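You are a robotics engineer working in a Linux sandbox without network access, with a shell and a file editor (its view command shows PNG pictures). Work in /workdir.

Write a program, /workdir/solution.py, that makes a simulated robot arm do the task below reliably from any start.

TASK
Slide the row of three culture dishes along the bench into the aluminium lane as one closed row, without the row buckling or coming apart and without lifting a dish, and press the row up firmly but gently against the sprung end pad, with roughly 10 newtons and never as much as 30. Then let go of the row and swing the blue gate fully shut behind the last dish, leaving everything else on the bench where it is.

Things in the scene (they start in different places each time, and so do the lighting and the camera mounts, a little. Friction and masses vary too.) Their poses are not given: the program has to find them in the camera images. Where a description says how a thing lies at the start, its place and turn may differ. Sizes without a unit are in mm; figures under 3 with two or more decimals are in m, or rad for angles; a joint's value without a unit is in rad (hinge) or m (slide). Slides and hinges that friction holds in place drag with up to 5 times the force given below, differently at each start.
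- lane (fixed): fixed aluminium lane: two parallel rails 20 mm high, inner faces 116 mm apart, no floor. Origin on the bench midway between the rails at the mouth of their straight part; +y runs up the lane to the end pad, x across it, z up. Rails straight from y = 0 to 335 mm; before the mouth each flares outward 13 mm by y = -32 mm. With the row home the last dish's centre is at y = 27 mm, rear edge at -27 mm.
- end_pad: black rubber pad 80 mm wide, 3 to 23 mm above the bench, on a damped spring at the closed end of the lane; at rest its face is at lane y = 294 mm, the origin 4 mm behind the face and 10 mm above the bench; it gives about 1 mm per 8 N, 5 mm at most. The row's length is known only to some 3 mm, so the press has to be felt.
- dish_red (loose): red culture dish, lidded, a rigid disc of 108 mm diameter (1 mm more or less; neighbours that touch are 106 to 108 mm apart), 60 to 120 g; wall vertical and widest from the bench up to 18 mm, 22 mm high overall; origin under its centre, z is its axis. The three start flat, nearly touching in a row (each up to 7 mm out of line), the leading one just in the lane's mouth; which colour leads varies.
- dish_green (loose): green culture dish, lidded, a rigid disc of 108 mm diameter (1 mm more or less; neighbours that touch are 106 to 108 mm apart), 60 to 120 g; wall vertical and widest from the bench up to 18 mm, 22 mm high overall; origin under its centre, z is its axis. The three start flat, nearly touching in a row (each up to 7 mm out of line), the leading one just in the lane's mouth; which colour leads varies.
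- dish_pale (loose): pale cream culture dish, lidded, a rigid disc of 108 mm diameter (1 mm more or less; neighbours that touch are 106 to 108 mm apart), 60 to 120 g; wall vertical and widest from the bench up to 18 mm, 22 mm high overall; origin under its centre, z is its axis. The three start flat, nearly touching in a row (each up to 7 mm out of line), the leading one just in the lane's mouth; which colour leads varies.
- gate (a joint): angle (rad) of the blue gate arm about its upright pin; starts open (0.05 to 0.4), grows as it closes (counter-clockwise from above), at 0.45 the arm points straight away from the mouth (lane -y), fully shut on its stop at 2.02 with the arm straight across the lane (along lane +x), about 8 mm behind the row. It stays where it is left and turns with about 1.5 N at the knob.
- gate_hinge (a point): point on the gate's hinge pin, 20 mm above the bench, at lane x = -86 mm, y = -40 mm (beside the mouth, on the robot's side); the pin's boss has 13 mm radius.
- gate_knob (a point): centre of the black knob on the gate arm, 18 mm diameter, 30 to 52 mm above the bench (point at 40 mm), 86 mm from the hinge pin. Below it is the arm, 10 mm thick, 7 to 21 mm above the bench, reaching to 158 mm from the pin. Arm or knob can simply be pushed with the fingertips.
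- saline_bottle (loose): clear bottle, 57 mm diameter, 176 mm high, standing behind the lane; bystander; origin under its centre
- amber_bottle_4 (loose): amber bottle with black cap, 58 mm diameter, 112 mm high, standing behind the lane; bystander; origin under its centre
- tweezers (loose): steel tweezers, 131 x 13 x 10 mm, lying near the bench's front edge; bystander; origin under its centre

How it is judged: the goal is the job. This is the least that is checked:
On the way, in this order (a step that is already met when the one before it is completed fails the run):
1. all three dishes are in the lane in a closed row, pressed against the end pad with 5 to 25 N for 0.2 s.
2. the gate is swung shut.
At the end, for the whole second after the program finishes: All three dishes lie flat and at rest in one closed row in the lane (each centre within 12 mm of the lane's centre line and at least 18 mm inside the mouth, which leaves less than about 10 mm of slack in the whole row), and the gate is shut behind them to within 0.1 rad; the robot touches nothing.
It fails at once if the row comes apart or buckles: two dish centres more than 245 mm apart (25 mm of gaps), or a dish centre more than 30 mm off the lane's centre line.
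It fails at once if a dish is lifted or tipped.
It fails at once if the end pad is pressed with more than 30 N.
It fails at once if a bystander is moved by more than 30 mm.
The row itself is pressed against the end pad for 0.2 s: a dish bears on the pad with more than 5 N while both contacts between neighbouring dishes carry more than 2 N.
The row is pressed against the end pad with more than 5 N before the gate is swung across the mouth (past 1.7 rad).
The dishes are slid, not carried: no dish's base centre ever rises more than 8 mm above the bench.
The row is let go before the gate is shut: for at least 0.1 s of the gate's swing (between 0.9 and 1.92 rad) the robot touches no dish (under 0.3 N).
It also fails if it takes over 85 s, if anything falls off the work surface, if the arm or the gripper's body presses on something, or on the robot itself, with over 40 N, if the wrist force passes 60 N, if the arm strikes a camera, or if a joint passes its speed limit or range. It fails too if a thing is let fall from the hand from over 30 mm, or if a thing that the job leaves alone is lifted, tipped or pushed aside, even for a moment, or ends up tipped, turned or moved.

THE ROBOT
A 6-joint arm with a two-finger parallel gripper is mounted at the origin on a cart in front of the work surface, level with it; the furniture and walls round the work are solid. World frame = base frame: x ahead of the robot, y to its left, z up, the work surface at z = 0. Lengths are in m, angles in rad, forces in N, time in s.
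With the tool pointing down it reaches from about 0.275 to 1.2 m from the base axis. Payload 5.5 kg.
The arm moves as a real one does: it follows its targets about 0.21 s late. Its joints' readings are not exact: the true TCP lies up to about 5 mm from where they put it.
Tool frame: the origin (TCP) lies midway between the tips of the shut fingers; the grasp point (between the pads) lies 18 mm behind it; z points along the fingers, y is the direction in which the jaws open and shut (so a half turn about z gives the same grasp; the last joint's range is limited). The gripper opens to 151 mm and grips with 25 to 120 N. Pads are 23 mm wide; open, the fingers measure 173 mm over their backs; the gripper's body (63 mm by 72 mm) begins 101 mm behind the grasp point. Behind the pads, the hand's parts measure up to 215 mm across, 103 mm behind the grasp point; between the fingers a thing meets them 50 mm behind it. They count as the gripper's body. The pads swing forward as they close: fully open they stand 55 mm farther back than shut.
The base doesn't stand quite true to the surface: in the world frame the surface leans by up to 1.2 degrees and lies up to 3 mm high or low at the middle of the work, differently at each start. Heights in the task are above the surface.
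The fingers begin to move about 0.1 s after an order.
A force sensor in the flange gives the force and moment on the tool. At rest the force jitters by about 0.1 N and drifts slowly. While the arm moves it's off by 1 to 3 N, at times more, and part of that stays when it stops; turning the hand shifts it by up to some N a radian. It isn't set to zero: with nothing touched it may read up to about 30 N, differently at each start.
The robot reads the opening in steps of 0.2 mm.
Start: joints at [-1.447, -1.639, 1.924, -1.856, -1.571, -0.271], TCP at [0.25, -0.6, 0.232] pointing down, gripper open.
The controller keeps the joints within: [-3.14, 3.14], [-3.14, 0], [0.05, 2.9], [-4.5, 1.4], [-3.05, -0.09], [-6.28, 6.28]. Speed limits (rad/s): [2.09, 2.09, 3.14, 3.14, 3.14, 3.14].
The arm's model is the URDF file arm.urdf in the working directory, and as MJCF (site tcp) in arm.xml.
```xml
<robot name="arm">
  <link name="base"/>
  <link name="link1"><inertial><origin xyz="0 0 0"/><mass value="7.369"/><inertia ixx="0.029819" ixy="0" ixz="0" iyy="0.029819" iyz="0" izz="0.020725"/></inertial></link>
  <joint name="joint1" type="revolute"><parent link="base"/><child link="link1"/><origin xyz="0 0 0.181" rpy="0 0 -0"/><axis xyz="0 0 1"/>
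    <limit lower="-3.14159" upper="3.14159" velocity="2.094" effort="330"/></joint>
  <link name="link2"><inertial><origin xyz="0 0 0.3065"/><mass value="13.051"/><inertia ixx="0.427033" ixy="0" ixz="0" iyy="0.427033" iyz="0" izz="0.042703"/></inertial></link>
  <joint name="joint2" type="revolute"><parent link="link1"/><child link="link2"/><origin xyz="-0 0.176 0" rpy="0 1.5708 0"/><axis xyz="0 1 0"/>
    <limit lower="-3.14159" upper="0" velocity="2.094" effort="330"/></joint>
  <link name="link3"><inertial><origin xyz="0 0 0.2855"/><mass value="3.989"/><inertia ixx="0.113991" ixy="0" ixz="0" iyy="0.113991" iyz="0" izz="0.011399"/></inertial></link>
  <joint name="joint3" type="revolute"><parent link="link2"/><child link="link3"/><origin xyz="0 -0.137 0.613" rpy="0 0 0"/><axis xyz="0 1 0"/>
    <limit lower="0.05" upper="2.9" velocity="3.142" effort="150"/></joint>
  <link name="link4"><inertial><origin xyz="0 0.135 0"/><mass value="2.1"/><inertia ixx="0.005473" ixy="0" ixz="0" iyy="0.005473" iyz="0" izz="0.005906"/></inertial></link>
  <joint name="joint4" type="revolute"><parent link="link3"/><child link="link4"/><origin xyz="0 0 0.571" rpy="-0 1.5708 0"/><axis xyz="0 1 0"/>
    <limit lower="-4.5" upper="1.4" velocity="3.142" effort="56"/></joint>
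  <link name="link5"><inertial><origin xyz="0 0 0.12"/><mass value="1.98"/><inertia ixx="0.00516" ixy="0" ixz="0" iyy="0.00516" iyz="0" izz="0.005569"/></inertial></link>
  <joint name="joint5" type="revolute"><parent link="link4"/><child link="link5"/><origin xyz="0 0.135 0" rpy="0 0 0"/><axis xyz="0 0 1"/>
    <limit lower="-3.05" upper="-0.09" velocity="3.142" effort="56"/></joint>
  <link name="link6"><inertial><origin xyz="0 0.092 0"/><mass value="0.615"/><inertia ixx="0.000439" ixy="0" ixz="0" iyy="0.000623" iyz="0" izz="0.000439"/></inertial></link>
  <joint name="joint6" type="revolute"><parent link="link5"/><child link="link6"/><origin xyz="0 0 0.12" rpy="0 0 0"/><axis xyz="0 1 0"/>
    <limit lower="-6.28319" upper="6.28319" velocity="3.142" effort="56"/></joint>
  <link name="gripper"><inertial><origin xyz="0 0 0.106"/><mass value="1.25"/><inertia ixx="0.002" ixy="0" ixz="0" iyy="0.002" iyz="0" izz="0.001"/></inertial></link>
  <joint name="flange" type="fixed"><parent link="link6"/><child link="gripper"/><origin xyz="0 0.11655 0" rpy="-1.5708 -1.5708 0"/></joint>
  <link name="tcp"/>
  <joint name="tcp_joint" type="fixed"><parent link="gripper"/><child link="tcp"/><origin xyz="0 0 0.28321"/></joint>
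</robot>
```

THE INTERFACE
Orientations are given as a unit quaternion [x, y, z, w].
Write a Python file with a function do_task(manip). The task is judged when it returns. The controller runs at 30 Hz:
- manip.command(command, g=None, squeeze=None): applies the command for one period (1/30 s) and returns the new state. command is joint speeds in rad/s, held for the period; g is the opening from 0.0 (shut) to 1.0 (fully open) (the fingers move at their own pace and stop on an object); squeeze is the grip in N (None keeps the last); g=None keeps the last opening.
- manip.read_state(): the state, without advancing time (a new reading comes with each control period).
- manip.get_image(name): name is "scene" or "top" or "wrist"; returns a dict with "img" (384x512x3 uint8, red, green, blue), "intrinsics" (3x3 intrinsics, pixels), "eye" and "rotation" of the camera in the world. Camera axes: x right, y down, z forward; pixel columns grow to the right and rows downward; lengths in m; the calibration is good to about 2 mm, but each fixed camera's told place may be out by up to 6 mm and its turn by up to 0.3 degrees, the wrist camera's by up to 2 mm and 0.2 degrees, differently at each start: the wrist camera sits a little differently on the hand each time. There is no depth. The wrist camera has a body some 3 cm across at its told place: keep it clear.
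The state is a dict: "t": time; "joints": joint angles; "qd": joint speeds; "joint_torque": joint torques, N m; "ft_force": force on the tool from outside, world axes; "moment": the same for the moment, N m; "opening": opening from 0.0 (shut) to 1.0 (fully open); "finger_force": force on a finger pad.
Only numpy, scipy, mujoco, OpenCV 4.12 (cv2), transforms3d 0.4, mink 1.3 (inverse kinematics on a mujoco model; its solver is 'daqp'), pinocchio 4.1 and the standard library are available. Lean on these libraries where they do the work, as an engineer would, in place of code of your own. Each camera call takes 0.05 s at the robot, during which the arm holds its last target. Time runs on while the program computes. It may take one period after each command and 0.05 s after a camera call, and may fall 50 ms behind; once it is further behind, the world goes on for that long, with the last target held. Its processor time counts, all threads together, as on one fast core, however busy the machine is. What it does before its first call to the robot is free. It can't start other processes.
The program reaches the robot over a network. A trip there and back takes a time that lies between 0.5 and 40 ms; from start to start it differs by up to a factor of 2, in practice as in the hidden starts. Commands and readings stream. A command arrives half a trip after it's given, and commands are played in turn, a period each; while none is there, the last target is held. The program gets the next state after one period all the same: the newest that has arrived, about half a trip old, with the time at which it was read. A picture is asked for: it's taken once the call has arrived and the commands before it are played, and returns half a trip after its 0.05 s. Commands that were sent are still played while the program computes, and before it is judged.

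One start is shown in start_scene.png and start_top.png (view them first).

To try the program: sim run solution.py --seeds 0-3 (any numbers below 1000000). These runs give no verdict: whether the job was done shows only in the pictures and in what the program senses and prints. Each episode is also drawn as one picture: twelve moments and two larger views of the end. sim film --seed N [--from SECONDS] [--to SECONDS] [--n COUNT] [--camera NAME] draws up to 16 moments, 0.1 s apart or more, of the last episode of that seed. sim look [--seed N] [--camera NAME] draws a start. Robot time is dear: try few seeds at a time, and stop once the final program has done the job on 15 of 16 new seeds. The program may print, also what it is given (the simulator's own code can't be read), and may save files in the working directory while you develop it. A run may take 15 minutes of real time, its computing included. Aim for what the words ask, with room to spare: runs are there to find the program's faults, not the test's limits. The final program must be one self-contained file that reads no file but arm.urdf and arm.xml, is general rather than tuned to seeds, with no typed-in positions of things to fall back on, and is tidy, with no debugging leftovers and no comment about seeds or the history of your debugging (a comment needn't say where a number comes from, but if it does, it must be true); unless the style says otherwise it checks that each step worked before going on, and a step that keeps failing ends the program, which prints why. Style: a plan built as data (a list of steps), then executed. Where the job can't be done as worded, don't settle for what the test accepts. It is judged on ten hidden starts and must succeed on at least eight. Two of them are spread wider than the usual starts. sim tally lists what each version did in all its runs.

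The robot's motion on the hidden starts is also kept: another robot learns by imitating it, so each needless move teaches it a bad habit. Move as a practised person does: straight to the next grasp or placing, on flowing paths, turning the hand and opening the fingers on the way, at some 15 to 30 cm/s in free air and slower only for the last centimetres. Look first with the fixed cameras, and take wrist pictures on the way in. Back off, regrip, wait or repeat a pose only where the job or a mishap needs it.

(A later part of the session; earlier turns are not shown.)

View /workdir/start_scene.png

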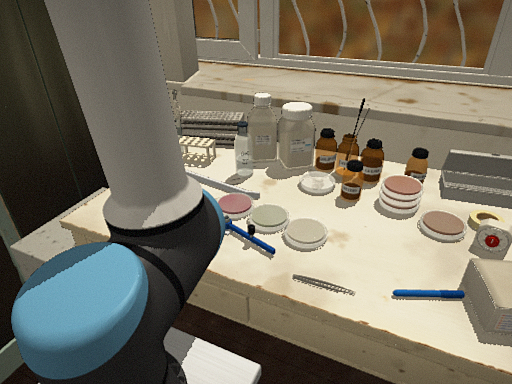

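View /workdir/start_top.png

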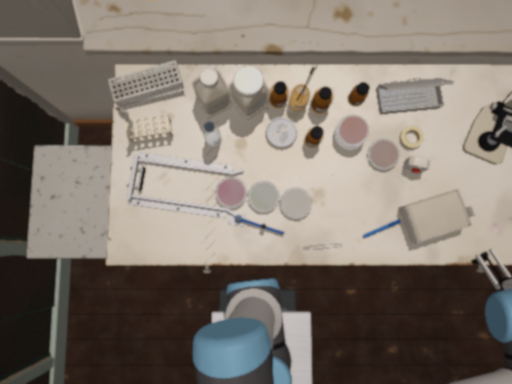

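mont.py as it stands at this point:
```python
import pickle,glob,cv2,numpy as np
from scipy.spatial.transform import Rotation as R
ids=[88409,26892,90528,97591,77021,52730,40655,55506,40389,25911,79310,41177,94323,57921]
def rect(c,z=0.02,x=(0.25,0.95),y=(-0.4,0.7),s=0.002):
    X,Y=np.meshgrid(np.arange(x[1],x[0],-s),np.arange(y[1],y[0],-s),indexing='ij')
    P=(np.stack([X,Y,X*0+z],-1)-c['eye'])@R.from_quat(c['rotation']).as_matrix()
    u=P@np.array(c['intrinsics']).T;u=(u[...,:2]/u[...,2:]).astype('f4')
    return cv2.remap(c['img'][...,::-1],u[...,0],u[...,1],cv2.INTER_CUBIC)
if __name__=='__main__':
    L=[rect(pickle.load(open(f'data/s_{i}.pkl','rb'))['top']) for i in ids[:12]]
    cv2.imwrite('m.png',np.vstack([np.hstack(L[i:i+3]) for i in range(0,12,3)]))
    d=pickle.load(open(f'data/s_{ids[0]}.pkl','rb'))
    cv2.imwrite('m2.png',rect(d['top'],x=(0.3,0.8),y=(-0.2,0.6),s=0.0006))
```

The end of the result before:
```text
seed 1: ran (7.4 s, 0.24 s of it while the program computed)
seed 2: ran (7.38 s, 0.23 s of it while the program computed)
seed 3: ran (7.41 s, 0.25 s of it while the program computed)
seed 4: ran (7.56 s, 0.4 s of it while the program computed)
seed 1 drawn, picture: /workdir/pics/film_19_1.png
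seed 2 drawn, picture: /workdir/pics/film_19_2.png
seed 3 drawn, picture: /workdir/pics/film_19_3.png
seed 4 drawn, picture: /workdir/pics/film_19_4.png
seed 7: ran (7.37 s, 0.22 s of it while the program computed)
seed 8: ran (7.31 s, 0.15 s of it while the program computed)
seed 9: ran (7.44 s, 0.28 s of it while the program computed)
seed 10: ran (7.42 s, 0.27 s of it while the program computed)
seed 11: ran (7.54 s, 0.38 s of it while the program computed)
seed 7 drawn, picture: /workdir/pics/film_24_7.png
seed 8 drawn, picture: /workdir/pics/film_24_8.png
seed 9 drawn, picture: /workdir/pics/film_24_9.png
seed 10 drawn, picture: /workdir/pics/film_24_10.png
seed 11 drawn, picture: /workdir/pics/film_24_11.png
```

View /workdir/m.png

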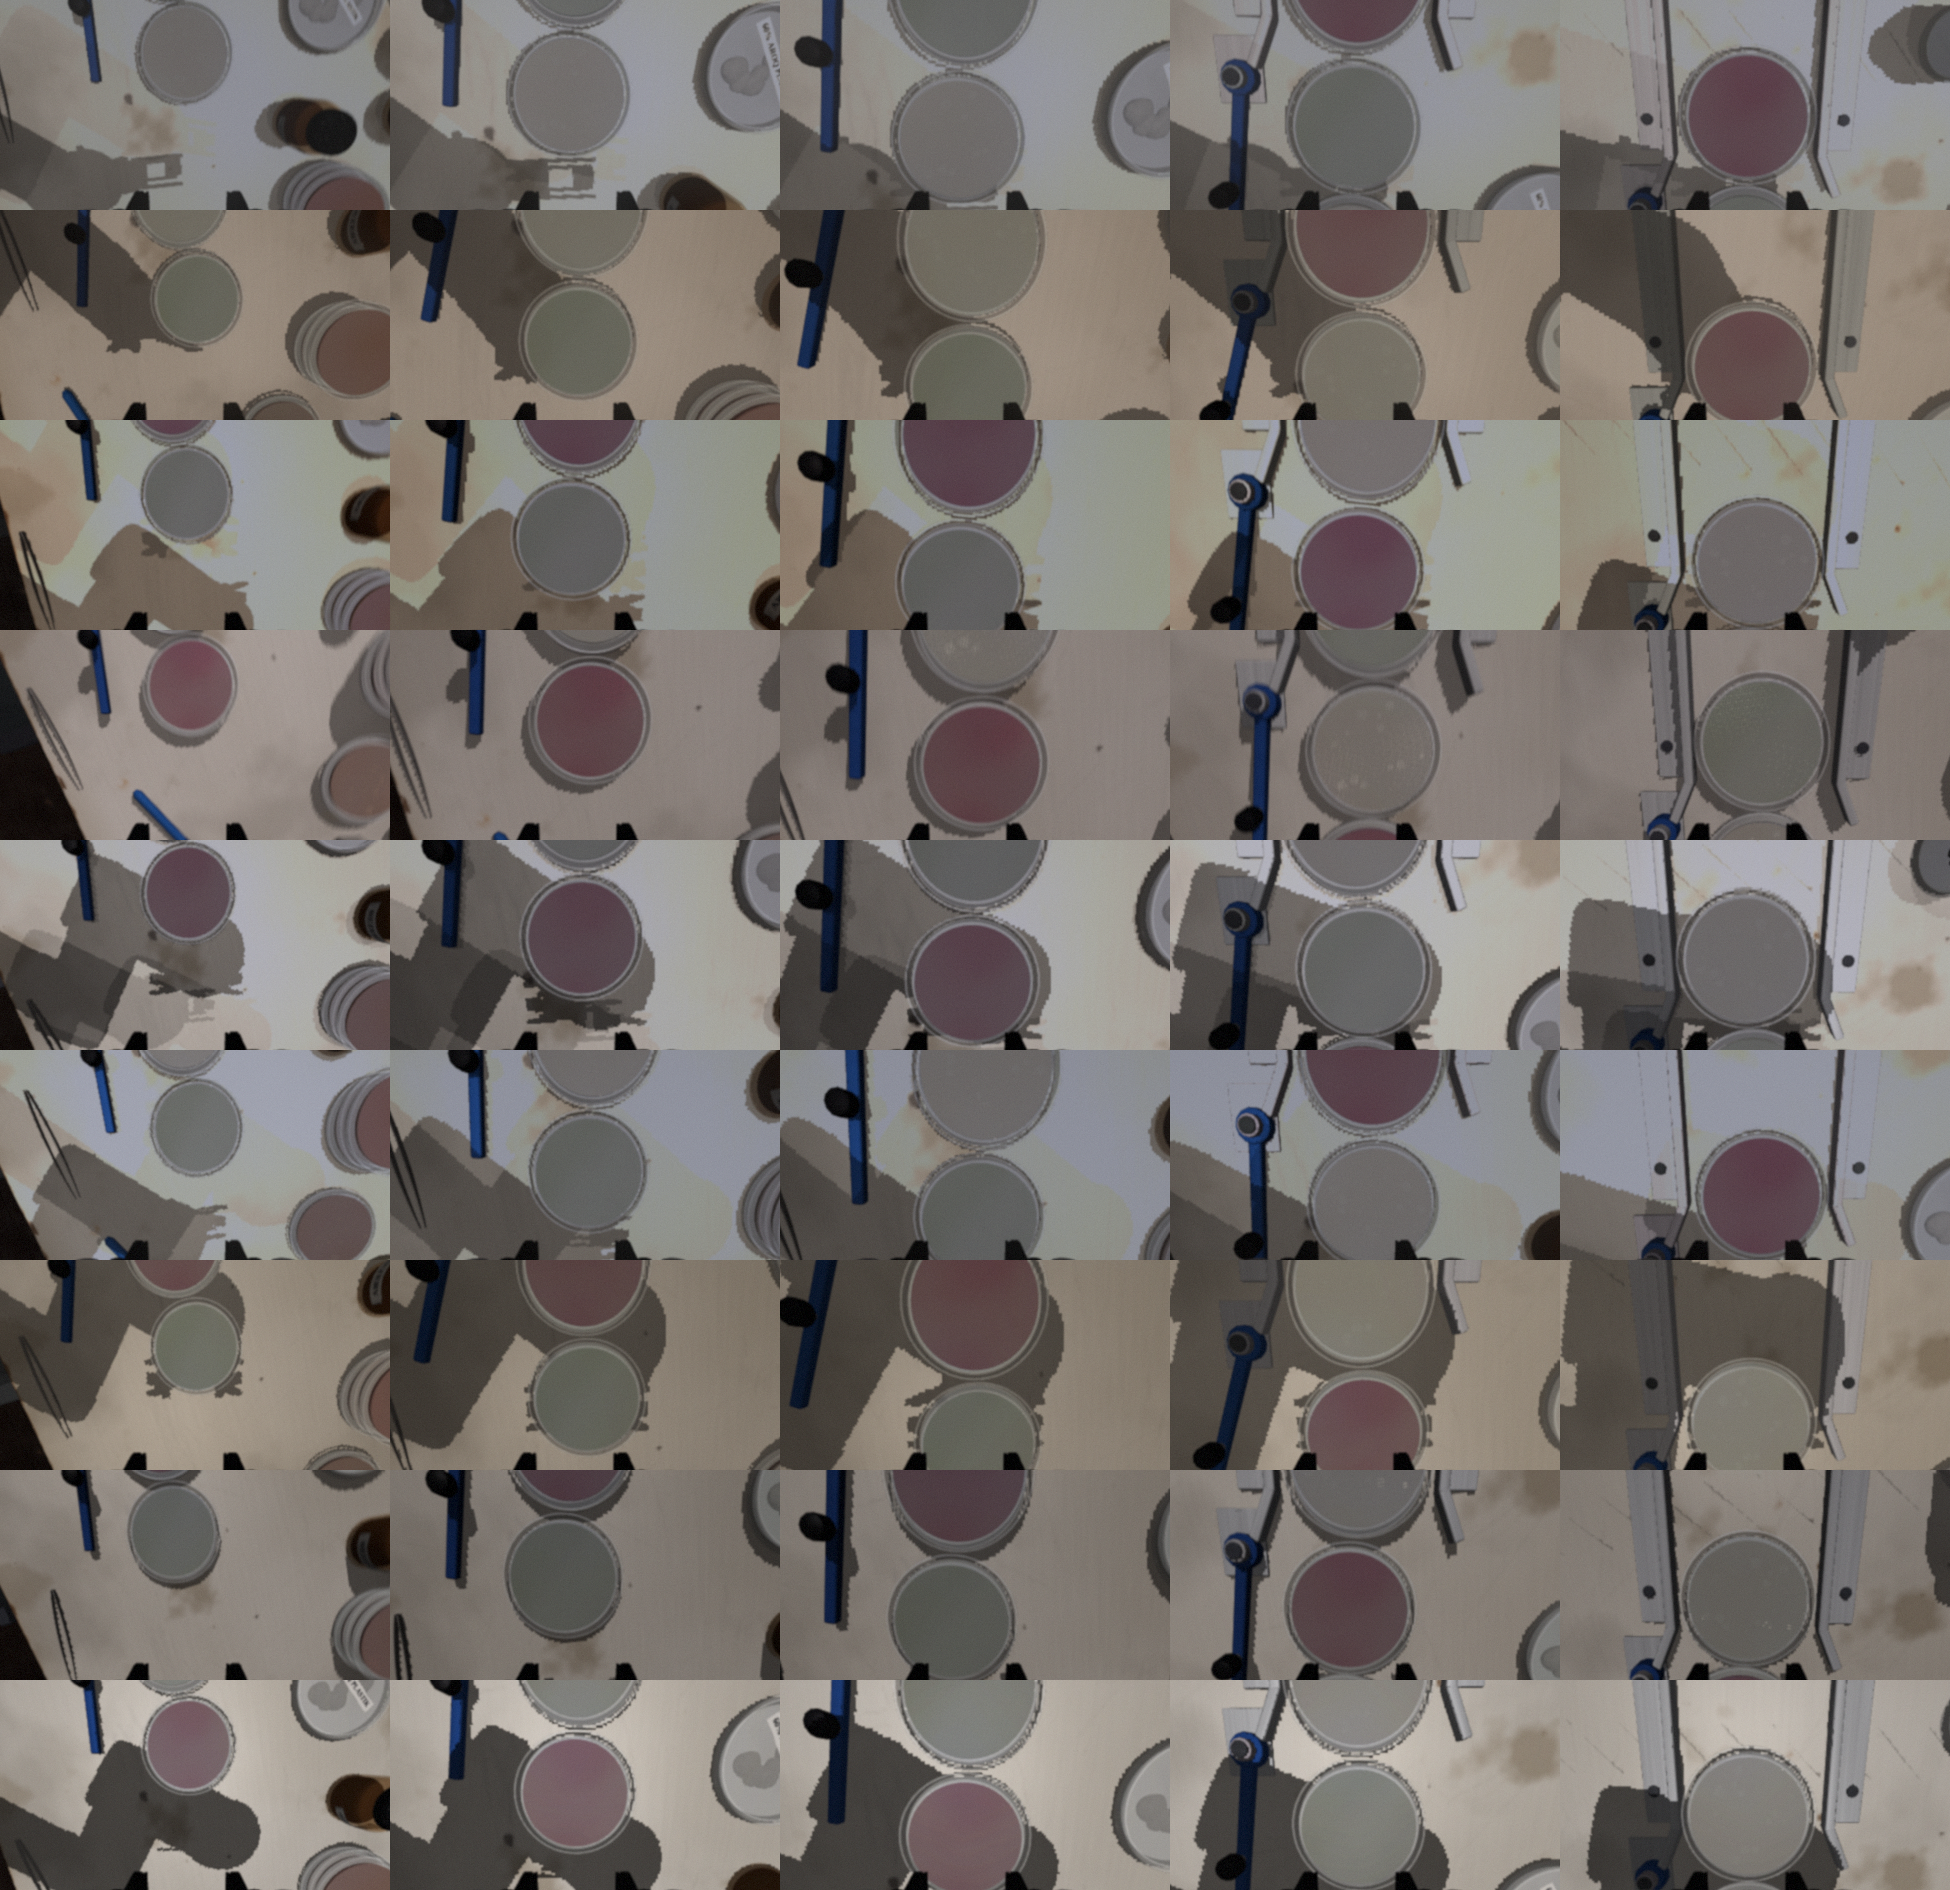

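```bash
cd /workdir; cat > percep.py <<'E'
import cv2
import mink
import mujoco
import numpy as np
from scipy.optimize import least_squares
from scipy.spatial.transform import Rotation

# Lane frame: x across the lane, y towards the end pad, z up. Metres and radians.
HINGE = np.array([-0.086, -0.040, 0.020])
PAD_Y = 0.298
SCREWS = np.array([[x, y, 0.005] for y in (0.030, 0.165, 0.300) for x in (-0.081, 0.081)])
GATE_SHUT = 2.02
GATE_LENGTH = 0.158
KNOB_ARM = 0.086
KNOB_RADIUS = 0.009
DISH_RADIUS = 0.054
DISH_PITCH = 0.107
LID_HEIGHT = 0.022
LID_RADIUS = 0.0475          # the coloured disc inside the clear rim
HOME_Y = 0.027


class StepFailed(Exception):
    """A step did not achieve what it is for."""


def rot_z(angle):
    c, s = np.cos(angle), np.sin(angle)
    return np.array([[c, -s, 0], [s, c, 0], [0, 0, 1]])


def heading(angle):
    """Horizontal unit vector(s)."""
    return np.stack([np.cos(angle), np.sin(angle), np.zeros_like(angle)], -1)


def grid(half, step):
    """Horizontal offsets filling a square, shape (n, n, 3)."""
    ticks = np.arange(-round(half / step), round(half / step) + 1) * step
    x, y = np.meshgrid(ticks, ticks)
    return np.stack([x, y, np.zeros_like(x)], -1)


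class Lane:
    """The lane's frame in the world."""

    def __init__(self, origin, yaw):
        self.origin, self.yaw = np.array(origin, float), yaw

    def to_world(self, points):
        return points @ rot_z(self.yaw).T + self.origin

    def from_world(self, points):
        return (points - self.origin) @ rot_z(self.yaw)


class View:
    """One camera picture with its calibration."""

    def __init__(self, shot):
        self.rgb = shot["img"].astype(np.float32)
        self.intrinsics = np.asarray(shot["intrinsics"])
        self.eye = np.asarray(shot["eye"])
        self.axes = Rotation.from_quat(shot["rotation"]).as_matrix()

    def sample(self, image, points):
        """Values of an image where world points appear in it; NaN outside the picture."""
        rays = (points.reshape(-1, points.shape[-2], 3) - self.eye) @ (self.axes @ self.intrinsics.T)
        pixels = (rays[..., :2] / rays[..., 2:]).astype(np.float32)
        values = cv2.remap(image, pixels, None, cv2.INTER_LINEAR, borderValue=(np.nan,) * 3)
        return values.reshape(points.shape[:-1] + image.shape[2:])

    def unproject(self, mask, height):
        """World points at a given height behind the pixels of a mask."""
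        rows, cols = np.nonzero(mask)
        rays = np.c_[cols, rows, np.ones(len(rows))] @ np.linalg.inv(self.intrinsics).T @ self.axes.T
        return self.eye + rays * (height - self.eye[2]) / rays[:, 2:]

    def grey(self):
        return np.log(cv2.cvtColor(self.rgb, cv2.COLOR_RGB2GRAY) + 10)

    def blueness(self, width):
        """How much bluer than their surroundings things under `width` pixels wide are."""
        red, _, blue = cv2.split(cv2.GaussianBlur(self.rgb, (0, 0), 0.7))
        return cv2.morphologyEx((blue - red) / (blue + red + 40), cv2.MORPH_TOPHAT,
                                np.ones((width, width), np.uint8))


def find_lane(view):
    """Lane frame from the top picture: a blue bar with the black pad in the right place."""
    grey, blueness = view.grey(), view.blueness(15)
    yaw_offsets = GATE_SHUT - np.arange(-0.15, 0.65, 0.005)
    pad = np.linspace([-0.042, PAD_Y, 0.02], [0.042, PAD_Y, 0.02], 22)
    strips = np.stack([pad + [0, dy, 0] for dy in (-0.003, 0, 0.003, -0.02)]) - HINGE
    best, lane = 0.25, None
    for threshold in (0.07, 0.11, 0.16):
        mask = (blueness > threshold).astype(np.uint8)
        _, labels = cv2.connectedComponents(cv2.dilate(mask, np.ones((7, 7), np.uint8)))
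        sizes = np.bincount(labels[mask > 0], minlength=1)
        for label in np.flatnonzero((sizes > 25) & (sizes < 600)):
            points = view.unproject((labels == label) & (mask > 0), HINGE[2])
            mean = points.mean(0)
            axis, normal, _ = np.linalg.svd(points - mean, full_matrices=False)[2]
            along = (points - mean) @ axis
            if not 0.15 < np.ptp(along) < 0.19 or ((points - mean) @ normal).std() > 0.008:
                continue
            middle = mean + axis * (along.min() + along.max()) / 2
            for arm in (axis, -axis):
                hinge = middle - arm * (GATE_LENGTH - 0.013) / 2
                yaws = np.arctan2(arm[1], arm[0]) + yaw_offsets
                turns = Rotation.from_rotvec(np.outer(yaws, [0, 0, 1])).as_matrix()
                shade = view.sample(grey, hinge + strips @ turns.transpose(0, 2, 1)[:, None]).mean(-1)
                contrast = np.nan_to_num(shade[:, 3] - shade[:, :3].min(1))
                if contrast.max() > best:
                    best, yaw = contrast.max(), yaws[contrast.argmax()]
                    lane = Lane(hinge - rot_z(yaw) @ HINGE, (yaw + np.pi) % (2 * np.pi) - np.pi)
    if lane is None:
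        raise StepFailed("no gate and end pad in the top picture")

    seen = [find_screw(view, grey, guess, 0.007) for guess in lane.to_world(SCREWS)]
    pairs = [(known, found) for known, found in zip(SCREWS, seen) if found is not None]
    if len(pairs) >= 4:
        known, found = map(np.array, zip(*pairs))
        fit = least_squares(lambda p: (Lane([p[0], p[1], 0], p[2]).to_world(known) - found)[:, :2].ravel(),
                            [*lane.origin[:2], lane.yaw], loss="cauchy", f_scale=0.001)
        lane = Lane([*fit.x[:2], 0], fit.x[2])
    return lane


def find_screw(view, grey, guess, reach):
    """Centre of the small round dark spot near a guess, or None."""
    step, margin = 0.0005, 16
    points = guess + grid(reach + margin * step, step)
    patch = view.sample(grey, points)
    if np.isnan(patch).any():
        return None
    smooth = cv2.GaussianBlur(patch, (0, 0), 3)
    ring = cv2.circle(np.zeros((29, 29), np.uint8), (14, 14), 13, 1)
    depth = (cv2.erode(smooth, ring) - smooth)[margin:-margin, margin:-margin]
    if depth.max() < 0.06:
        return None
    weight = np.maximum(depth - 0.5 * depth.max(), 0)
    return np.tensordot(weight, points[margin:-margin, margin:-margin], 2) / weight.sum()


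def find_row(view, lane):
    """Rough centres of the three lids in the top picture, leading dish first (lane frame)."""
    step = 0.002
    points = np.array([0, -0.085, LID_HEIGHT]) + grid(0.22, step)
    patch = np.log(np.nan_to_num(view.sample(view.rgb[..., 2].copy(), lane.to_world(points))) + 10)
    slope = np.dstack([cv2.Sobel(patch, -1, 1, 0), cv2.Sobel(patch, -1, 0, 1)])
    slope /= np.linalg.norm(slope, axis=-1, keepdims=True) + 0.08
    offsets = grid(0.06, step)[..., :2]
    radius = np.linalg.norm(offsets, axis=-1, keepdims=True) + 1e-9
    ring = np.exp(-0.5 * ((radius - 0.052) / 0.003) ** 2)
    kernel = (offsets / radius * ring / ring.sum()).astype(np.float32)
    score = sum(cv2.filter2D(slope[..., k], -1, kernel[..., k]) for k in (0, 1))
    row, low, high = [], -0.03, 0.07
    for _ in range(3):
        allowed = (abs(points[..., 0]) < 0.025) & (points[..., 1] > low) & (points[..., 1] < high)
        weight = np.where(allowed, score, 0)
        if weight.max() < 0.1:
            raise StepFailed("the three dishes are not in a row at the lane's mouth")
        print(round(weight.max(),2),end=' ')
        weight = np.maximum(weight - 0.8 * weight.max(), 0)
        row.append(np.tensordot(weight, points, 2) / weight.sum())
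        low, high = row[-1][1] - 0.125, row[-1][1] - 0.1
    return np.array(row)


def lid_edge(view, guess, reach, angles):
    """Points, at the guessed height, on the edge between a lid's coloured disc and its bright rim."""
    blue = np.log(cv2.GaussianBlur(view.rgb[..., 2], (0, 0), 0.6) + 10)
    spokes = heading(angles)
    centres = guess + grid(reach, 0.0012).reshape(-1, 3)
    best, centre, radius = -np.inf, None, None
    for r in LID_RADIUS + np.array([-0.001, 0, 0.001]):
        deep, inside, outside = (view.sample(blue, centres[:, None] + spokes[::2] * (r + d))
                                 for d in (-0.0045, -0.0015, 0.0012))
        edge = np.clip(outside - inside, -0.12, 0.12) - np.minimum(abs(inside - deep), 0.12)
        score = np.nan_to_num(edge).mean(1)
        if score.max() > best:
            best, centre, radius = score.max(), centres[score.argmax()], r
    radii = radius + np.linspace(-0.003, 0.003, 25)
    profile = view.sample(blue, centre + spokes[:, None] * radii[:, None])
    rise = profile[:, 4:] - profile[:, :-4]
    clear = np.nan_to_num(rise.max(1)) > 0.025
    weight = np.maximum(rise[clear] - 0.7 * rise[clear].max(1, keepdims=True), 0)
    return centre + spokes[clear] * (weight @ radii[2:-2] / weight.sum(1))[:, None]


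def find_lid(view, guess, reach):
    """World position of a lid's centre in a wrist picture, its size giving its distance; or None."""
    points = lid_edge(view, guess, reach, np.linspace(0, 2 * np.pi, 96, endpoint=False))
    if len(points) < 40:
        return None
    fit = least_squares(lambda p: np.linalg.norm(points[:, :2] - p[:2], axis=1) - p[2],
                        [*guess[:2], LID_RADIUS], loss="soft_l1", f_scale=0.0003)
    find_lid.dbg=(fit.x,np.sum(abs(fit.fun) < 0.0006),len(points))
    if np.sum(abs(fit.fun) < 0.0006) < 40:
        return None
    return view.eye + (np.array([*fit.x[:2], guess[2]]) - view.eye) * LID_RADIUS / fit.x[2]
E
cat > t1.py <<'E'
from percep import *
import pickle,glob,time,mont
np.set_printoptions(precision=1,suppress=True,linewidth=200)
def tri(E,P):
    D=(P-E);D/=np.linalg.norm(D,axis=1)[:,None];M=np.eye(3)-D[:,:,None]*D[:,None]
    X=np.linalg.solve(M.sum(0),np.einsum('nij,nj->i',M,E)); return X,np.linalg.norm(np.einsum('nij,nj->ni',M,X-E),axis=1)
for i in mont.ids:
    v=View(pickle.load(open(f'data/s_{i}.pkl','rb'))['top']); t=time.time(); lane=find_lane(v); row=find_row(v,lane); print(round(time.time()-t,3),(row[:,:2]*1e3).ravel())
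for f in sorted(glob.glob('data/f_*')):
    top,pics,log,o,yaw=pickle.load(open(f,'rb')); v=View(top); lane=find_lane(v); row=find_row(v,lane); print(f)
    V=[View(p[1]) for p in pics]
    for d in row:
        E,P,N=[],[],[]
        for w in V:
            t=time.time();p=find_lid(w,lane.to_world(d),.018);t=time.time()-t
            if p is not None: E.append(w.eye);P.append(p);N.append(find_lid.dbg[1])
        E,P=np.array(E),np.array(P); X,res=tri(E,P)
        rr=LID_RADIUS*(X[2]-E[:,2])/(P[:,2]-E[:,2])
        print(v.sample(v.rgb,lane.to_world(d)[None])[0].round(),'tri-top',(lane.from_world(X)-d)*1e3,'res %.2f'%(res.max()*1e3),'R %.2f'%(np.median(rr)*1e3),'z',P[:,2]*1e3,N,round(t,3))
    for s in SCREWS[:2]:
        E,P=[],[]
        for w in V:
            p=find_screw(w,w.grey(),lane.to_world(s),.014)
            if p is not None: E.append(w.eye);P.append(p)
        X,res=tri(np.array(E),np.array(P)); print('   screw',(lane.from_world(X))*1e3,res*1e3)
E
python t1.py
```

```text
0.55 0.66 0.55 0.073 [   2.3   24.7    2.4  -84.     5.1 -194.5]
0.63 0.32 0.62 0.059 [  -5.5   17.1   -7.4  -92.2   -9.  -199.4]
0.4 0.69 0.67 0.048 [  -2.9   12.2   -8.2  -97.   -15.1 -207.1]
0.55 0.58 0.68 0.063 [  -8.5   10.4   -6.9 -101.1   -9.9 -209.3]
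0.68 0.55 0.7 0.08 [   0.5    9.7   -1.7 -102.5   -2.8 -208.9]
Traceback (most recent call last):
  File "/workdir/t1.py", line 8, in <module>
    v=View(pickle.load(open(f'data/s_{i}.pkl','rb'))['top']); t=time.time(); lane=find_lane(v); row=find_row(v,lane); print(round(time.time()-t,3),(row[:,:2]*1e3).ravel())
                                                                                                    ~~~~~~~~^^^^^^^^
  File "/workdir/percep.py", line 163, in find_row
    raise StepFailed("the three dishes are not in a row at the lane's mouth")
percep.StepFailed: the three dishes are not in a row at the lane's mouth
```

```bash
cd /workdir; cat > t2.py <<'E'
from percep import *
import percep,pickle,mont
np.set_printoptions(precision=1,suppress=True,linewidth=200)
for i in mont.ids:
    v=View(pickle.load(open(f'data/s_{i}.pkl','rb'))['top']); lane=find_lane(v)
    s=[find_screw(v,v.grey(),g,.007) for g in lane.to_world(SCREWS)]
    print(lane.origin*1e3,round(lane.yaw,3),[None if p is None else ((lane.from_world(p)-k)[:2]*1e3).round(1).tolist() for p,k in zip(s,SCREWS)])
E
python t2.py
```

```text
[554.6  78.8   0. ] -0.148 [[-1.0, -1.0], [0.2, -0.5], [-0.3, 0.1], [0.6, 0.2], [-0.3, 0.1], [1.0, 0.7]]
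[541.2 -22.2   0. ] 0.134 [[0.6, 0.1], [-0.5, 0.4], [0.1, -0.4], [-0.5, -0.5], [1.0, 0.0], [-0.3, 0.2]]
[571.   76.1   0. ] -0.123 [[-0.4, -0.9], [0.1, -1.4], [-0.0, -0.3], [0.5, 0.3], [-0.4, 0.9], [1.6, 1.1]]
[572.8 101.8   0. ] 0.028 [[-0.7, 0.4], [0.4, 0.4], [-0.1, -0.7], [0.1, -0.5], [-0.3, -0.1], [0.5, 0.3]]
[564.6 -35.7   0. ] -0.13 [[0.3, 0.1], [-0.3, 0.3], [0.3, 0.1], [-0.4, 0.1], [0.1, -0.4], [-0.0, -0.4]]
[ 362.5 -183.4    0. ] -2.939 [None, None, None, None, None, None]
[567.3 125.6   0. ] -0.035 [[0.0, -0.2], [0.7, -0.7], [-0.5, 0.3], [-0.0, 0.2], [-0.4, 0.9], [0.3, -0.2]]
[574.3  72.9   0. ] -0.081 [[-1.0, -0.6], [0.3, -0.7], [-0.6, -0.3], [0.8, 0.3], [-0.3, 0.6], [1.1, 1.7]]
[513.4  67.3   0. ] 0.085 [[-0.3, -0.3], [0.6, -0.5], [-0.3, 0.0], [0.1, 0.2], [-0.1, 0.2], [0.2, 0.3]]
[575.   80.6   0. ] 0.082 [[0.3, 0.1], [-0.2, 0.0], [0.3, 0.5], [0.0, -0.0], [-0.1, -0.1], [-0.3, -0.4]]
[550.   40.1   0. ] -0.109 [[-0.6, -0.3], [1.1, -0.1], [-0.2, -0.0], [0.2, 0.2], [0.0, 0.7], [-0.1, -0.2]]
[518.9 -60.9   0. ] -0.145 [None, [0.0, 0.3], None, [2.3, -0.9], [-0.3, 1.7], [-1.7, -0.5]]
[530.9 123.7   0. ] -0.099 [[-0.4, 0.2], [0.5, 0.1], [-0.1, 0.2], [0.1, 0.1], [-0.1, -0.4], [0.1, -0.3]]
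[592.6  53.3   0. ] -0.073 [[-0.1, -0.2], [0.5, -0.7], [-0.3, 0.0], [-0.0, 0.2], [-0.2, 0.5], [0.2, 0.0]]
```

```bash
cd /workdir; python - <<'E'
s=open('percep.py').read()
s=s.replace('''    pad = np.linspace([-0.042, PAD_Y, 0.02], [0.042, PAD_Y, 0.02], 22)
    strips = np.stack([pad + [0, dy, 0] for dy in (-0.003, 0, 0.003, -0.02)]) - HINGE
''','''    pad = np.linspace([-0.042, PAD_Y, 0.02], [0.042, PAD_Y, 0.02], 22)
    on_and_around = [(0, -0.003), (0, 0), (0, 0.003), (0, -0.02), (-0.085, 0), (0.085, 0)]
    strips = np.stack([pad + [dx, dy, 0] for dx, dy in on_and_around]) - HINGE
''').replace("shade[:, 3] - shade[:, :3].min(1)","shade[:, 3:].min(1) - shade[:, :3].min(1)")
open('percep.py','w').write(s)
E
python t2.py; python t1.py
```

```text
[554.6  78.8   0. ] -0.148 [[-1.0, -1.0], [0.2, -0.5], [-0.3, 0.1], [0.6, 0.2], [-0.3, 0.1], [1.0, 0.7]]
[541.2 -22.2   0. ] 0.134 [[0.6, 0.1], [-0.5, 0.4], [0.1, -0.4], [-0.5, -0.5], [1.0, 0.0], [-0.3, 0.2]]
[571.   76.1   0. ] -0.123 [[-0.4, -0.9], [0.1, -1.4], [-0.0, -0.3], [0.5, 0.3], [-0.4, 0.9], [1.6, 1.1]]
[572.8 101.8   0. ] 0.028 [[-0.7, 0.4], [0.4, 0.4], [-0.1, -0.7], [0.1, -0.5], [-0.3, -0.1], [0.5, 0.3]]
[564.6 -35.7   0. ] -0.13 [[0.3, 0.1], [-0.3, 0.3], [0.3, 0.1], [-0.4, 0.1], [0.1, -0.4], [-0.0, -0.4]]
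[569.   45.4   0. ] -0.071 [[0.0, -0.1], [-0.2, 0.1], [-0.2, -0.1], [-0.0, 0.6], [0.0, -0.3], [0.4, -0.1]]
[567.3 125.6   0. ] -0.035 [[0.0, -0.2], [0.7, -0.7], [-0.5, 0.3], [-0.0, 0.2], [-0.4, 0.9], [0.3, -0.2]]
[574.3  72.9   0. ] -0.081 [[-1.0, -0.6], [0.3, -0.7], [-0.6, -0.3], [0.8, 0.3], [-0.3, 0.6], [1.1, 1.7]]
[513.4  67.3   0. ] 0.085 [[-0.3, -0.3], [0.6, -0.5], [-0.3, 0.0], [0.1, 0.2], [-0.1, 0.2], [0.2, 0.3]]
[575.   80.6   0. ] 0.082 [[0.3, 0.1], [-0.2, 0.0], [0.3, 0.5], [0.0, -0.0], [-0.1, -0.1], [-0.3, -0.4]]
[550.   40.1   0. ] -0.109 [[-0.6, -0.3], [1.1, -0.1], [-0.2, -0.0], [0.2, 0.2], [0.0, 0.7], [-0.1, -0.2]]
[518.9 -60.9   0. ] -0.145 [None, [0.0, 0.3], None, [2.3, -0.9], [-0.3, 1.7], [-1.7, -0.5]]
[530.9 123.7   0. ] -0.099 [[-0.4, 0.2], [0.5, 0.1], [-0.1, 0.2], [0.1, 0.1], [-0.2, -0.4], [0.1, -0.3]]
[592.6  53.3   0. ] -0.073 [[-0.1, -0.2], [0.5, -0.7], [-0.3, 0.0], [-0.0, 0.2], [-0.2, 0.5], [0.2, 0.0]]
0.55 0.66 0.55 0.08 [   2.3   24.7    2.4  -84.     5.1 -194.5]
0.63 0.32 0.62 0.079 [  -5.5   17.1   -7.4  -92.2   -9.  -199.4]
0.4 0.69 0.67 0.067 [  -2.9   12.2   -8.2  -97.   -15.1 -207.1]
0.55 0.58 0.68 0.069 [  -8.5   10.4   -6.9 -101.1   -9.9 -209.3]
0.68 0.55 0.7 0.07 [   0.5    9.7   -1.7 -102.5   -2.8 -208.9]
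0.69 0.68 0.67 0.073 [  -5.9   10.2  -14.  -100.4  -20.2 -206.2]
0.5 0.69 0.67 0.057 [  -1.1   18.8    2.3  -92.1   -4.1 -202.7]
0.71 0.7 0.79 0.067 [  -6.2   29.2    2.2  -79.9    1.3 -189.2]
0.58 0.69 0.67 0.063 [   3.3    7.1   -4.4  -99.6   -9.7 -211.3]
0.71 0.63 0.68 0.074 [  -5.7   32.9   -7.4  -77.6  -11.7 -185.8]
0.41 0.65 0.56 0.066 [   0.8    3.4    1.3 -106.8    5.6 -219.7]
0.36 0.35 0.68 0.077 [ -11.6   22.8  -12.3  -85.5  -12.7 -194.6]
0.72 0.63 0.72 0.069 [  -2.8    2.2   -1.2 -108.7   -8.9 -219. ]
0.61 0.54 0.49 0.062 [  -6.8   33.2   -5.7  -75.7  -19.  -187.8]
0.71 0.63 0.68 data/f_25911.pkl
[161. 122. 130.] tri-top [ 5.3 -1.9 -1.2] res 0.17 R 46.14 z [13.5 13.7 13.6 13.5] [np.int64(56), np.int64(86), np.int64(96), np.int64(96)] 0.03
[167. 165. 156.] tri-top [ 5.1 -1.5 -1.3] res 0.36 R 46.46 z [14.5 14.8 15.4 14.5 15.5 17.1] [np.int64(41), np.int64(59), np.int64(96), np.int64(81), np.int64(72), np.int64(60)] 0.031
[179. 172. 164.] tri-top [ 5.1 -3.2 -0.4] res 0.41 R 46.41 z [ 9.4 12.6 15.  16.2 15.3 16.9 17.8] [np.int64(88), np.int64(93), np.int64(96), np.int64(93), np.int64(67), np.int64(78), np.int64(55)] 0.029
   screw [-83.1  29.9   9.9] [0.1 0.1 0.1]
   screw [77.8 29.4  8. ] [0.1 0.1 0.1]
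0.63 0.32 0.62 data/f_26892.pkl
[166. 131. 129.] tri-top [  9.8 -18.1  -0.7] res 0.18 R 46.17 z [14.1 14.2 14.1 14.4 14.4] [np.int64(55), np.int64(85), np.int64(96), np.int64(92), np.int64(92)] 0.027
[182. 177. 161.] tri-top [ 11.5 -18.7  -0.9] res 0.25 R 46.23 z [ 9.1 12.3 14.2 15.  14.5 14.3 14.9] [np.int64(48), np.int64(45), np.int64(45), np.int64(59), np.int64(94), np.int64(77), np.int64(67)] 0.029
Traceback (most recent call last):
  File "/workdir/t1.py", line 17, in <module>
    E,P=np.array(E),np.array(P); X,res=tri(E,P)
                                       ~~~^^^^^
  File "/workdir/t1.py", line 5, in tri
    D=(P-E);D/=np.linalg.norm(D,axis=1)[:,None];M=np.eye(3)-D[:,:,None]*D[:,None]
               ~~~~~~~~~~~~~~^^^^^^^^^^
numpy.exceptions.AxisError: axis 1 is out of bounds for array of dimension 1
```

```bash
cd /workdir; python - <<'E'
s=open('percep.py').read()
a=s.index('def lid_edge'); b=s.index('def find_lid')
s=s[:a]+'''def lid_edge(view, guess, reach, angles):
    """Points, at the guessed height, on the edge between a lid's coloured disc and its bright rim."""
    blue = np.log(cv2.GaussianBlur(view.rgb[..., 2], (0, 0), 0.6) + 10)
    spokes = heading(angles)
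    step, margin = 0.001, 52
    points = guess + grid(reach + margin * step, step)
    patch = view.sample(blue, points)
    centres = points[margin:-margin, margin:-margin]
    shifted = np.lib.stride_tricks.sliding_window_view(patch, centres.shape[:2])

    def ring(radius):
        cols, rows = (margin + np.rint(spokes[::2, :2] * radius / step).astype(int)).T
        return shifted[rows, cols]

    best, centre, radius = -np.inf, None, None
    for r in LID_RADIUS + np.array([-0.0012, 0, 0.0012]):
        deep, inside, rim = ring(r - 0.005), ring(r - 0.002), ring(r + 0.0014)
        score = np.nan_to_num(np.clip(rim - inside, -0.12, 0.12) - np.minimum(abs(inside - deep), 0.12)).sum(0)
        if score.max() > best:
            best, centre, radius = score.max(), centres.reshape(-1, 3)[score.argmax()], r
    radii = radius + np.linspace(-0.003, 0.003, 25)
    profile = view.sample(blue, centre + spokes[:, None] * radii[:, None])
    rise = profile[:, 4:] - profile[:, :-4]
    clear = np.nan_to_num(rise.max(1)) > 0.025
    weight = np.maximum(rise[clear] - 0.7 * rise[clear].max(1, keepdims=True), 0)
    return centre, centre + spokes[clear] * (weight @ radii[2:-2] / weight.sum(1))[:, None]


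'''+s[b:]
s=s.replace("    points = lid_edge(view","    centre, points = lid_edge(view").replace("[*guess[:2], LID_RADIUS]","[*centre[:2], LID_RADIUS]").replace("0.0475 ","0.0463 ").replace("y, 0.005] for","y, 0.008] for").replace("find_lid.dbg=(fit.x,np.sum(abs(fit.fun) < 0.0006)","find_lid.dbg=(fit.x,int(np.sum(abs(fit.fun) < 0.0006))")
open('percep.py','w').write(s)
s=open('t1.py').read()
s=s.replace("for i in mont.ids:","for i in []:").replace(",.018)",",.032)").replace("    for s in SCREWS","        off=X-lane.to_world(d)\n    for s in SCREWS").replace("lane.to_world(s),.014","lane.to_world(s)+off,.01")
open('t1.py','w').write(s)
E
python t1.py
```

```text
0.71 0.63 0.68 data/f_25911.pkl
[161. 122. 130.] tri-top [ 5.4 -1.9 -1. ] res 0.17 R 46.12 z [20.1 20.1 20.1 20. ] [57, 95, 96, 96] 0.015
[167. 165. 156.] tri-top [ 5.1 -1.4 -1.4] res 0.36 R 46.47 z [20.8 21.2 21.8 20.9 21.9 23. ] [40, 59, 96, 82, 74, 57] 0.015
[179. 172. 164.] tri-top [ 5.1 -3.2  0. ] res 0.39 R 46.29 z [19.4 21.6 22.2 22.7 21.6 23.5] [90, 94, 96, 93, 68, 79] 0.016
   screw [-83.   30.1   8.8] [0.2 0.1 0.1 0.2]
   screw [78.6 29.6  7. ] [0.2 0.1 0.1 0.2]
0.63 0.32 0.62 data/f_26892.pkl
[166. 131. 129.] tri-top [  9.8 -18.1  -0.7] res 0.18 R 46.19 z [20.5 20.7 20.5 20.8 20.8] [57, 87, 96, 92, 93] 0.012
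[182. 177. 161.] tri-top [ 11.5 -18.7  -1.1] res 0.37 R 46.26 z [17.4 20.  21.5 20.7 20.8 20.5 20.7] [49, 45, 45, 61, 96, 78, 71] 0.011
[169. 170. 152.] tri-top [ 10.  -21.5  -0.6] res 0.17 R 46.17 z [18.8 18.6 20.  21.2 21.9 23.4] [95, 96, 95, 93, 82, 56] 0.011
   screw [-76.   19.1   7.7] [0. 0. 0. 0.]
   screw [86.2 19.   7. ] [0.1 0.  0.  0.1]
0.58 0.69 0.66 data/f_40389.pkl
[176. 169. 164.] tri-top [3.9 1.9 0.9] res 0.33 R 46.10 z [23.6 21.9 22.  21.3 21.4] [47, 69, 96, 64, 62] 0.012
[157. 123. 135.] tri-top [ 5.9 -1.5 -2.1] res 0.91 R 46.51 z [14.7 21.3 21.  21.  21.  21.9] [40, 56, 79, 96, 92, 76] 0.016
[164. 163. 158.] tri-top [ 5.   0.1 -0.7] res 0.37 R 46.17 z [19.5 19.2 19.7 21.2 21.9 22.9] [96, 96, 95, 78, 74, 49] 0.013
   screw [-76.3  31.7   9.3] [0.2 0.1 0.1]
   screw [85.1 31.1  9.1] [0.1 0.1 0.1]
0.36 0.35 0.68 data/f_41177.pkl
[172. 170. 158.] tri-top [22.5 10.6 -0.2] res 0.15 R 45.57 z [17.5 17.3 18.1 18.1] [55, 84, 96, 96] 0.014
[183. 176. 164.] tri-top [25.9  9.9 -2.2] res 1.61 R 46.16 z [19.1 17.2 17.1 17.  19.2 25.  28.9] [52, 71, 70, 76, 62, 55, 54] 0.013
[167. 132. 134.] tri-top [24.8  7.7 -5. ] res 0.55 R 46.48 z [13.5 15.3 16.4 18.6 18.  17.9 19.1 20.5] [93, 96, 96, 96, 96, 90, 72, 66] 0.013
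   screw [-64.   31.3   8.2] [0.1 0.2 0.1]
   screw [94.  31.1 11.3] [0.1 0.2 0.1]
0.71 0.7 0.79 data/f_55506.pkl
[146. 140. 136.] tri-top [ 4.7 -0.9 -0.4] res 0.11 R 46.72 z [24.2 24.5 23.4 22.9] [59, 96, 93, 79] 0.011
[137. 136. 131.] tri-top [ 2.4 -2.3 -0.5] res 0.36 R 46.41 z [22.1 22.  22.5 20.8 21.9 22.4] [43, 62, 96, 77, 83, 60] 0.008
[133. 108. 114.] tri-top [ 1.8 -3.2 -2.7] res 0.35 R 46.33 z [17.6 18.1 19.2 19.5 19.4 19.6 20.6] [96, 96, 96, 96, 95, 83, 65] 0.012
   screw [-81.1  29.2   8.4] [0.3 0.1 0.1 0.1]
   screw [82.  28.5 10.1] [0.  0.  0.  0.1]
0.68 0.54 0.7 data/f_77021.pkl
[157. 120. 130.] tri-top [10.9 -2.6  0.1] res 0.19 R 46.32 z [22.2 22.1 22.2 22.1 22.4] [49, 75, 96, 94, 91] 0.013
[177. 170. 164.] tri-top [15.  -0.5 -0.5] res 0.58 R 46.76 z [19.8 24.9 24.8 23.9 24.  21.9] [41, 52, 67, 92, 58, 53] 0.009
[163. 163. 156.] tri-top [12.7 -4.2  1.2] res 1.51 R 46.27 z [23.  22.9 22.9 22.9 25.  26.8 32.3] [93, 96, 92, 76, 68, 58, 53] 0.012
   screw [-70.7  30.    8.3] [0.1 0.  0.  0.1]
   screw [92.  30.4  7.2] [0.  0.1 0.  0. ]
0.42 0.65 0.56 data/f_79310.pkl
[195. 188. 173.] tri-top [  1.5 -11.9  -0.3] res 0.25 R 46.22 z [21.4 20.6 20.8 21.3 21.4] [60, 96, 73, 77, 69] 0.012
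[178. 144. 143.] tri-top [  3.6 -11.9  -2.1] res 0.48 R 46.27 z [17.5 19.6 20.1 19.8 19.7 19.7 20.1 21.9] [52, 50, 49, 67, 96, 96, 84, 68] 0.012
[183. 181. 167.] tri-top [ 2.6 -9.2 -2.1] res 0.56 R 46.16 z [17.2 16.1 18.6 19.6 20.  24. ] [95, 96, 91, 85, 79, 50] 0.011
   screw [-79.   25.7   8.3] [0.2 0.1 0.1 0.2]
   screw [84.  25.8  6. ] [0.3 0.4 0.1 0. ]
0.41 0.69 0.67 data/f_90528.pkl
[184. 178. 168.] tri-top [ 2.5  7.3 -1.3] res 0.33 R 46.28 z [21.2 20.6 21.2 20.1 19.9] [41, 65, 96, 95, 89] 0.015
[169. 138. 140.] tri-top [ 1.2  6.3 -3.8] res 0.33 R 46.36 z [18.5 18.7 18.5 18.1 18.2 18.6] [49, 67, 96, 96, 84, 68] 0.012
[174. 173. 161.] tri-top [ 1.6  6.2 -5.9] res 0.25 R 46.34 z [13.8 14.3 15.5 16.7 16.6 16.3 18. ] [95, 96, 96, 96, 93, 81, 56] 0.012
   screw [-82.3  26.5   5.6] [0.1 0.  0.1]
   screw [81.4 26.4  4.1] [0.2 0.1 0.1]
0.55 0.58 0.68 data/f_97591.pkl
[180. 174. 166.] tri-top [ 8.8  5.2 -2.1] res 0.25 R 46.18 z [20.3 20.  19.3 18.8 18.9] [45, 66, 95, 71, 62] 0.011
[172. 169. 162.] tri-top [ 6.7  6.1 -2.9] res 0.55 R 46.23 z [18.4 18.7 18.8 18.1 19.4] [52, 72, 96, 69, 64] 0.011
[167. 139. 140.] tri-top [ 5.4  3.9 -3.8] res 0.25 R 46.15 z [15.2 15.2 17.  17.7 18.1 18.9] [96, 96, 96, 96, 87, 76] 0.01
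   screw [-72.1  36.5  22.2] [0.6 1.7 1.3]
   screw [85.8 35.8  7.6] [0.1 0.  0.1]
```

```bash
cd /workdir; cat > steer.py <<'E'
import mujoco,numpy as np,sys
from multiprocessing import Pool
def run(args):
    seed,K,A=args; r=np.random.default_rng(seed); mu=r.uniform(.15,.6); md=r.uniform(.05,.7)
    x=np.array([r.uniform(-3.5,3.5),r.choice([-1,1])*r.uniform(5,10),r.choice([-1,1])*r.uniform(5,10)])*1e-3; y=r.uniform(0,.03)-np.arange(3)*r.uniform(.1085,.112)
    rails=''.join(f'<geom type="box" size=".003 .1675 .01" pos="{s*.061} .1675 .01"/><geom type="box" size=".003 .0173 .01" pos="{s*.0673} -.0149 .01" euler="0 0 {s*22.1}"/>' for s in(-1,1))
    ds=''.join(f'<body pos="{x[i]} {y[i]} .009"><freejoint/><geom type="cylinder" size=".0535 .009" mass="{r.uniform(.06,.12)}"/></body>' for i in range(3))
    m=mujoco.MjModel.from_xml_string(f'<mujoco><option timestep=".002" cone="elliptic" impratio="3"/><default><geom friction="{md}" solref=".006 1"/></default><worldbody><geom type="plane" size="1 1 1" priority="1" friction="{mu}"/>{rails}{ds}<body pos="0 0 .03"><joint type="slide" axis="1 0 0" damping="300"/><joint type="slide" axis="0 1 0" damping="300"/><geom type="box" size=".004 .0115 .022" pos=".033 0 0" mass="1" friction=".8"/><geom type="box" size=".004 .0115 .022" pos="-.033 0 0" mass="1" friction=".8"/></body></worldbody></mujoco>'.replace('<option','<option integrator="implicitfast"'))
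    d=mujoco.MjData(m); bias=r.uniform(-.004,.004); hb=r.uniform(-.002,.002)
    c=np.array([x[2]+bias,y[2]-.008]); x2=x[1]+bias+r.normal()*.001; off=np.array([-bias+hb,-.0565]); f=c+off; d.qpos[-2:]=f; hist=[f.copy()]*3; nxt=y[2]+.02; mx=np.zeros(3); y0=y[2]; at=None; F=0
    while c[1]<.0:
        dy=.055/30
        if c[1]>y0: x2+=A*(x2-c[0])*dy/.107
        goal=np.clip(K*x2,-.018,.018)*np.clip((-.095-c[1])/.03,0,1) if c[1]>y0-.003 else c[0]
        c=c+[np.clip(goal-c[0],-.5*dy,.5*dy),dy]; hist.append(c+off)
        for _ in range(17):
            f+=(hist[-3]-f)*.002/.14; d.qfrc_applied[-2:]=20000*(f-d.qpos[-2:]); mujoco.mj_step(m,d)
        P=d.qpos[:21].reshape(3,7)[:,:2]; mx=np.maximum(mx,abs(P[:,0]))
        if at is None and P[1,1]>-.025: at=abs(P[1,0])
        if c[1]>nxt and c[1]<-.1:
            nxt+=.028; m2=P[1,0]+bias+r.normal()*.0007; x2=m2+A*(m2-(P[2,0]+bias+c[0])/2)*(c[1]-P[2,1])/.107
        if c[1]>-.04: off[0]=hb
    return mx[1],mx[2],at or .1
for K,A in((0,0),(1.5,1.5),(2,1.5),(2.5,1.5),(2,1),(2,2),(3,1.5)):
    with Pool(4) as p: o=np.array(p.map(run,[(s,K,A) for s in range(80)]))*1e3
    print(K,A,'max',o.max(0).round(1),'p90',np.percentile(o,90,axis=0).round(1),'mean',o.mean(0).round(1))
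E
python steer.py
```

```text
0 0 max [150.9  33.7 100. ] p90 [20.7 21.6 10.3] mean [16.6 10.2 10.7]
1.5 1.5 max [26.4 22.3 10.4] p90 [21.9 19.1 10.3] mean [15.5 14.7  9.2]
2 1.5 max [26.4 23.  10.4] p90 [21.9 19.4 10.3] mean [15.7 15.7  9.1]
2.5 1.5 max [26.4 28.4 10.4] p90 [21.9 20.2 10.3] mean [15.7 16.4  9. ]
2 1 max [59.5 23.  15.9] p90 [22.1 19.5 10.3] mean [16.2 15.8  9.1]
2 2 max [26.4 22.9 10.4] p90 [21.9 19.6 10.3] mean [15.6 15.4  9. ]
3 1.5 max [26.4 24.8 10.4] p90 [21.9 19.9 10.3] mean [15.8 16.6  9. ]
```

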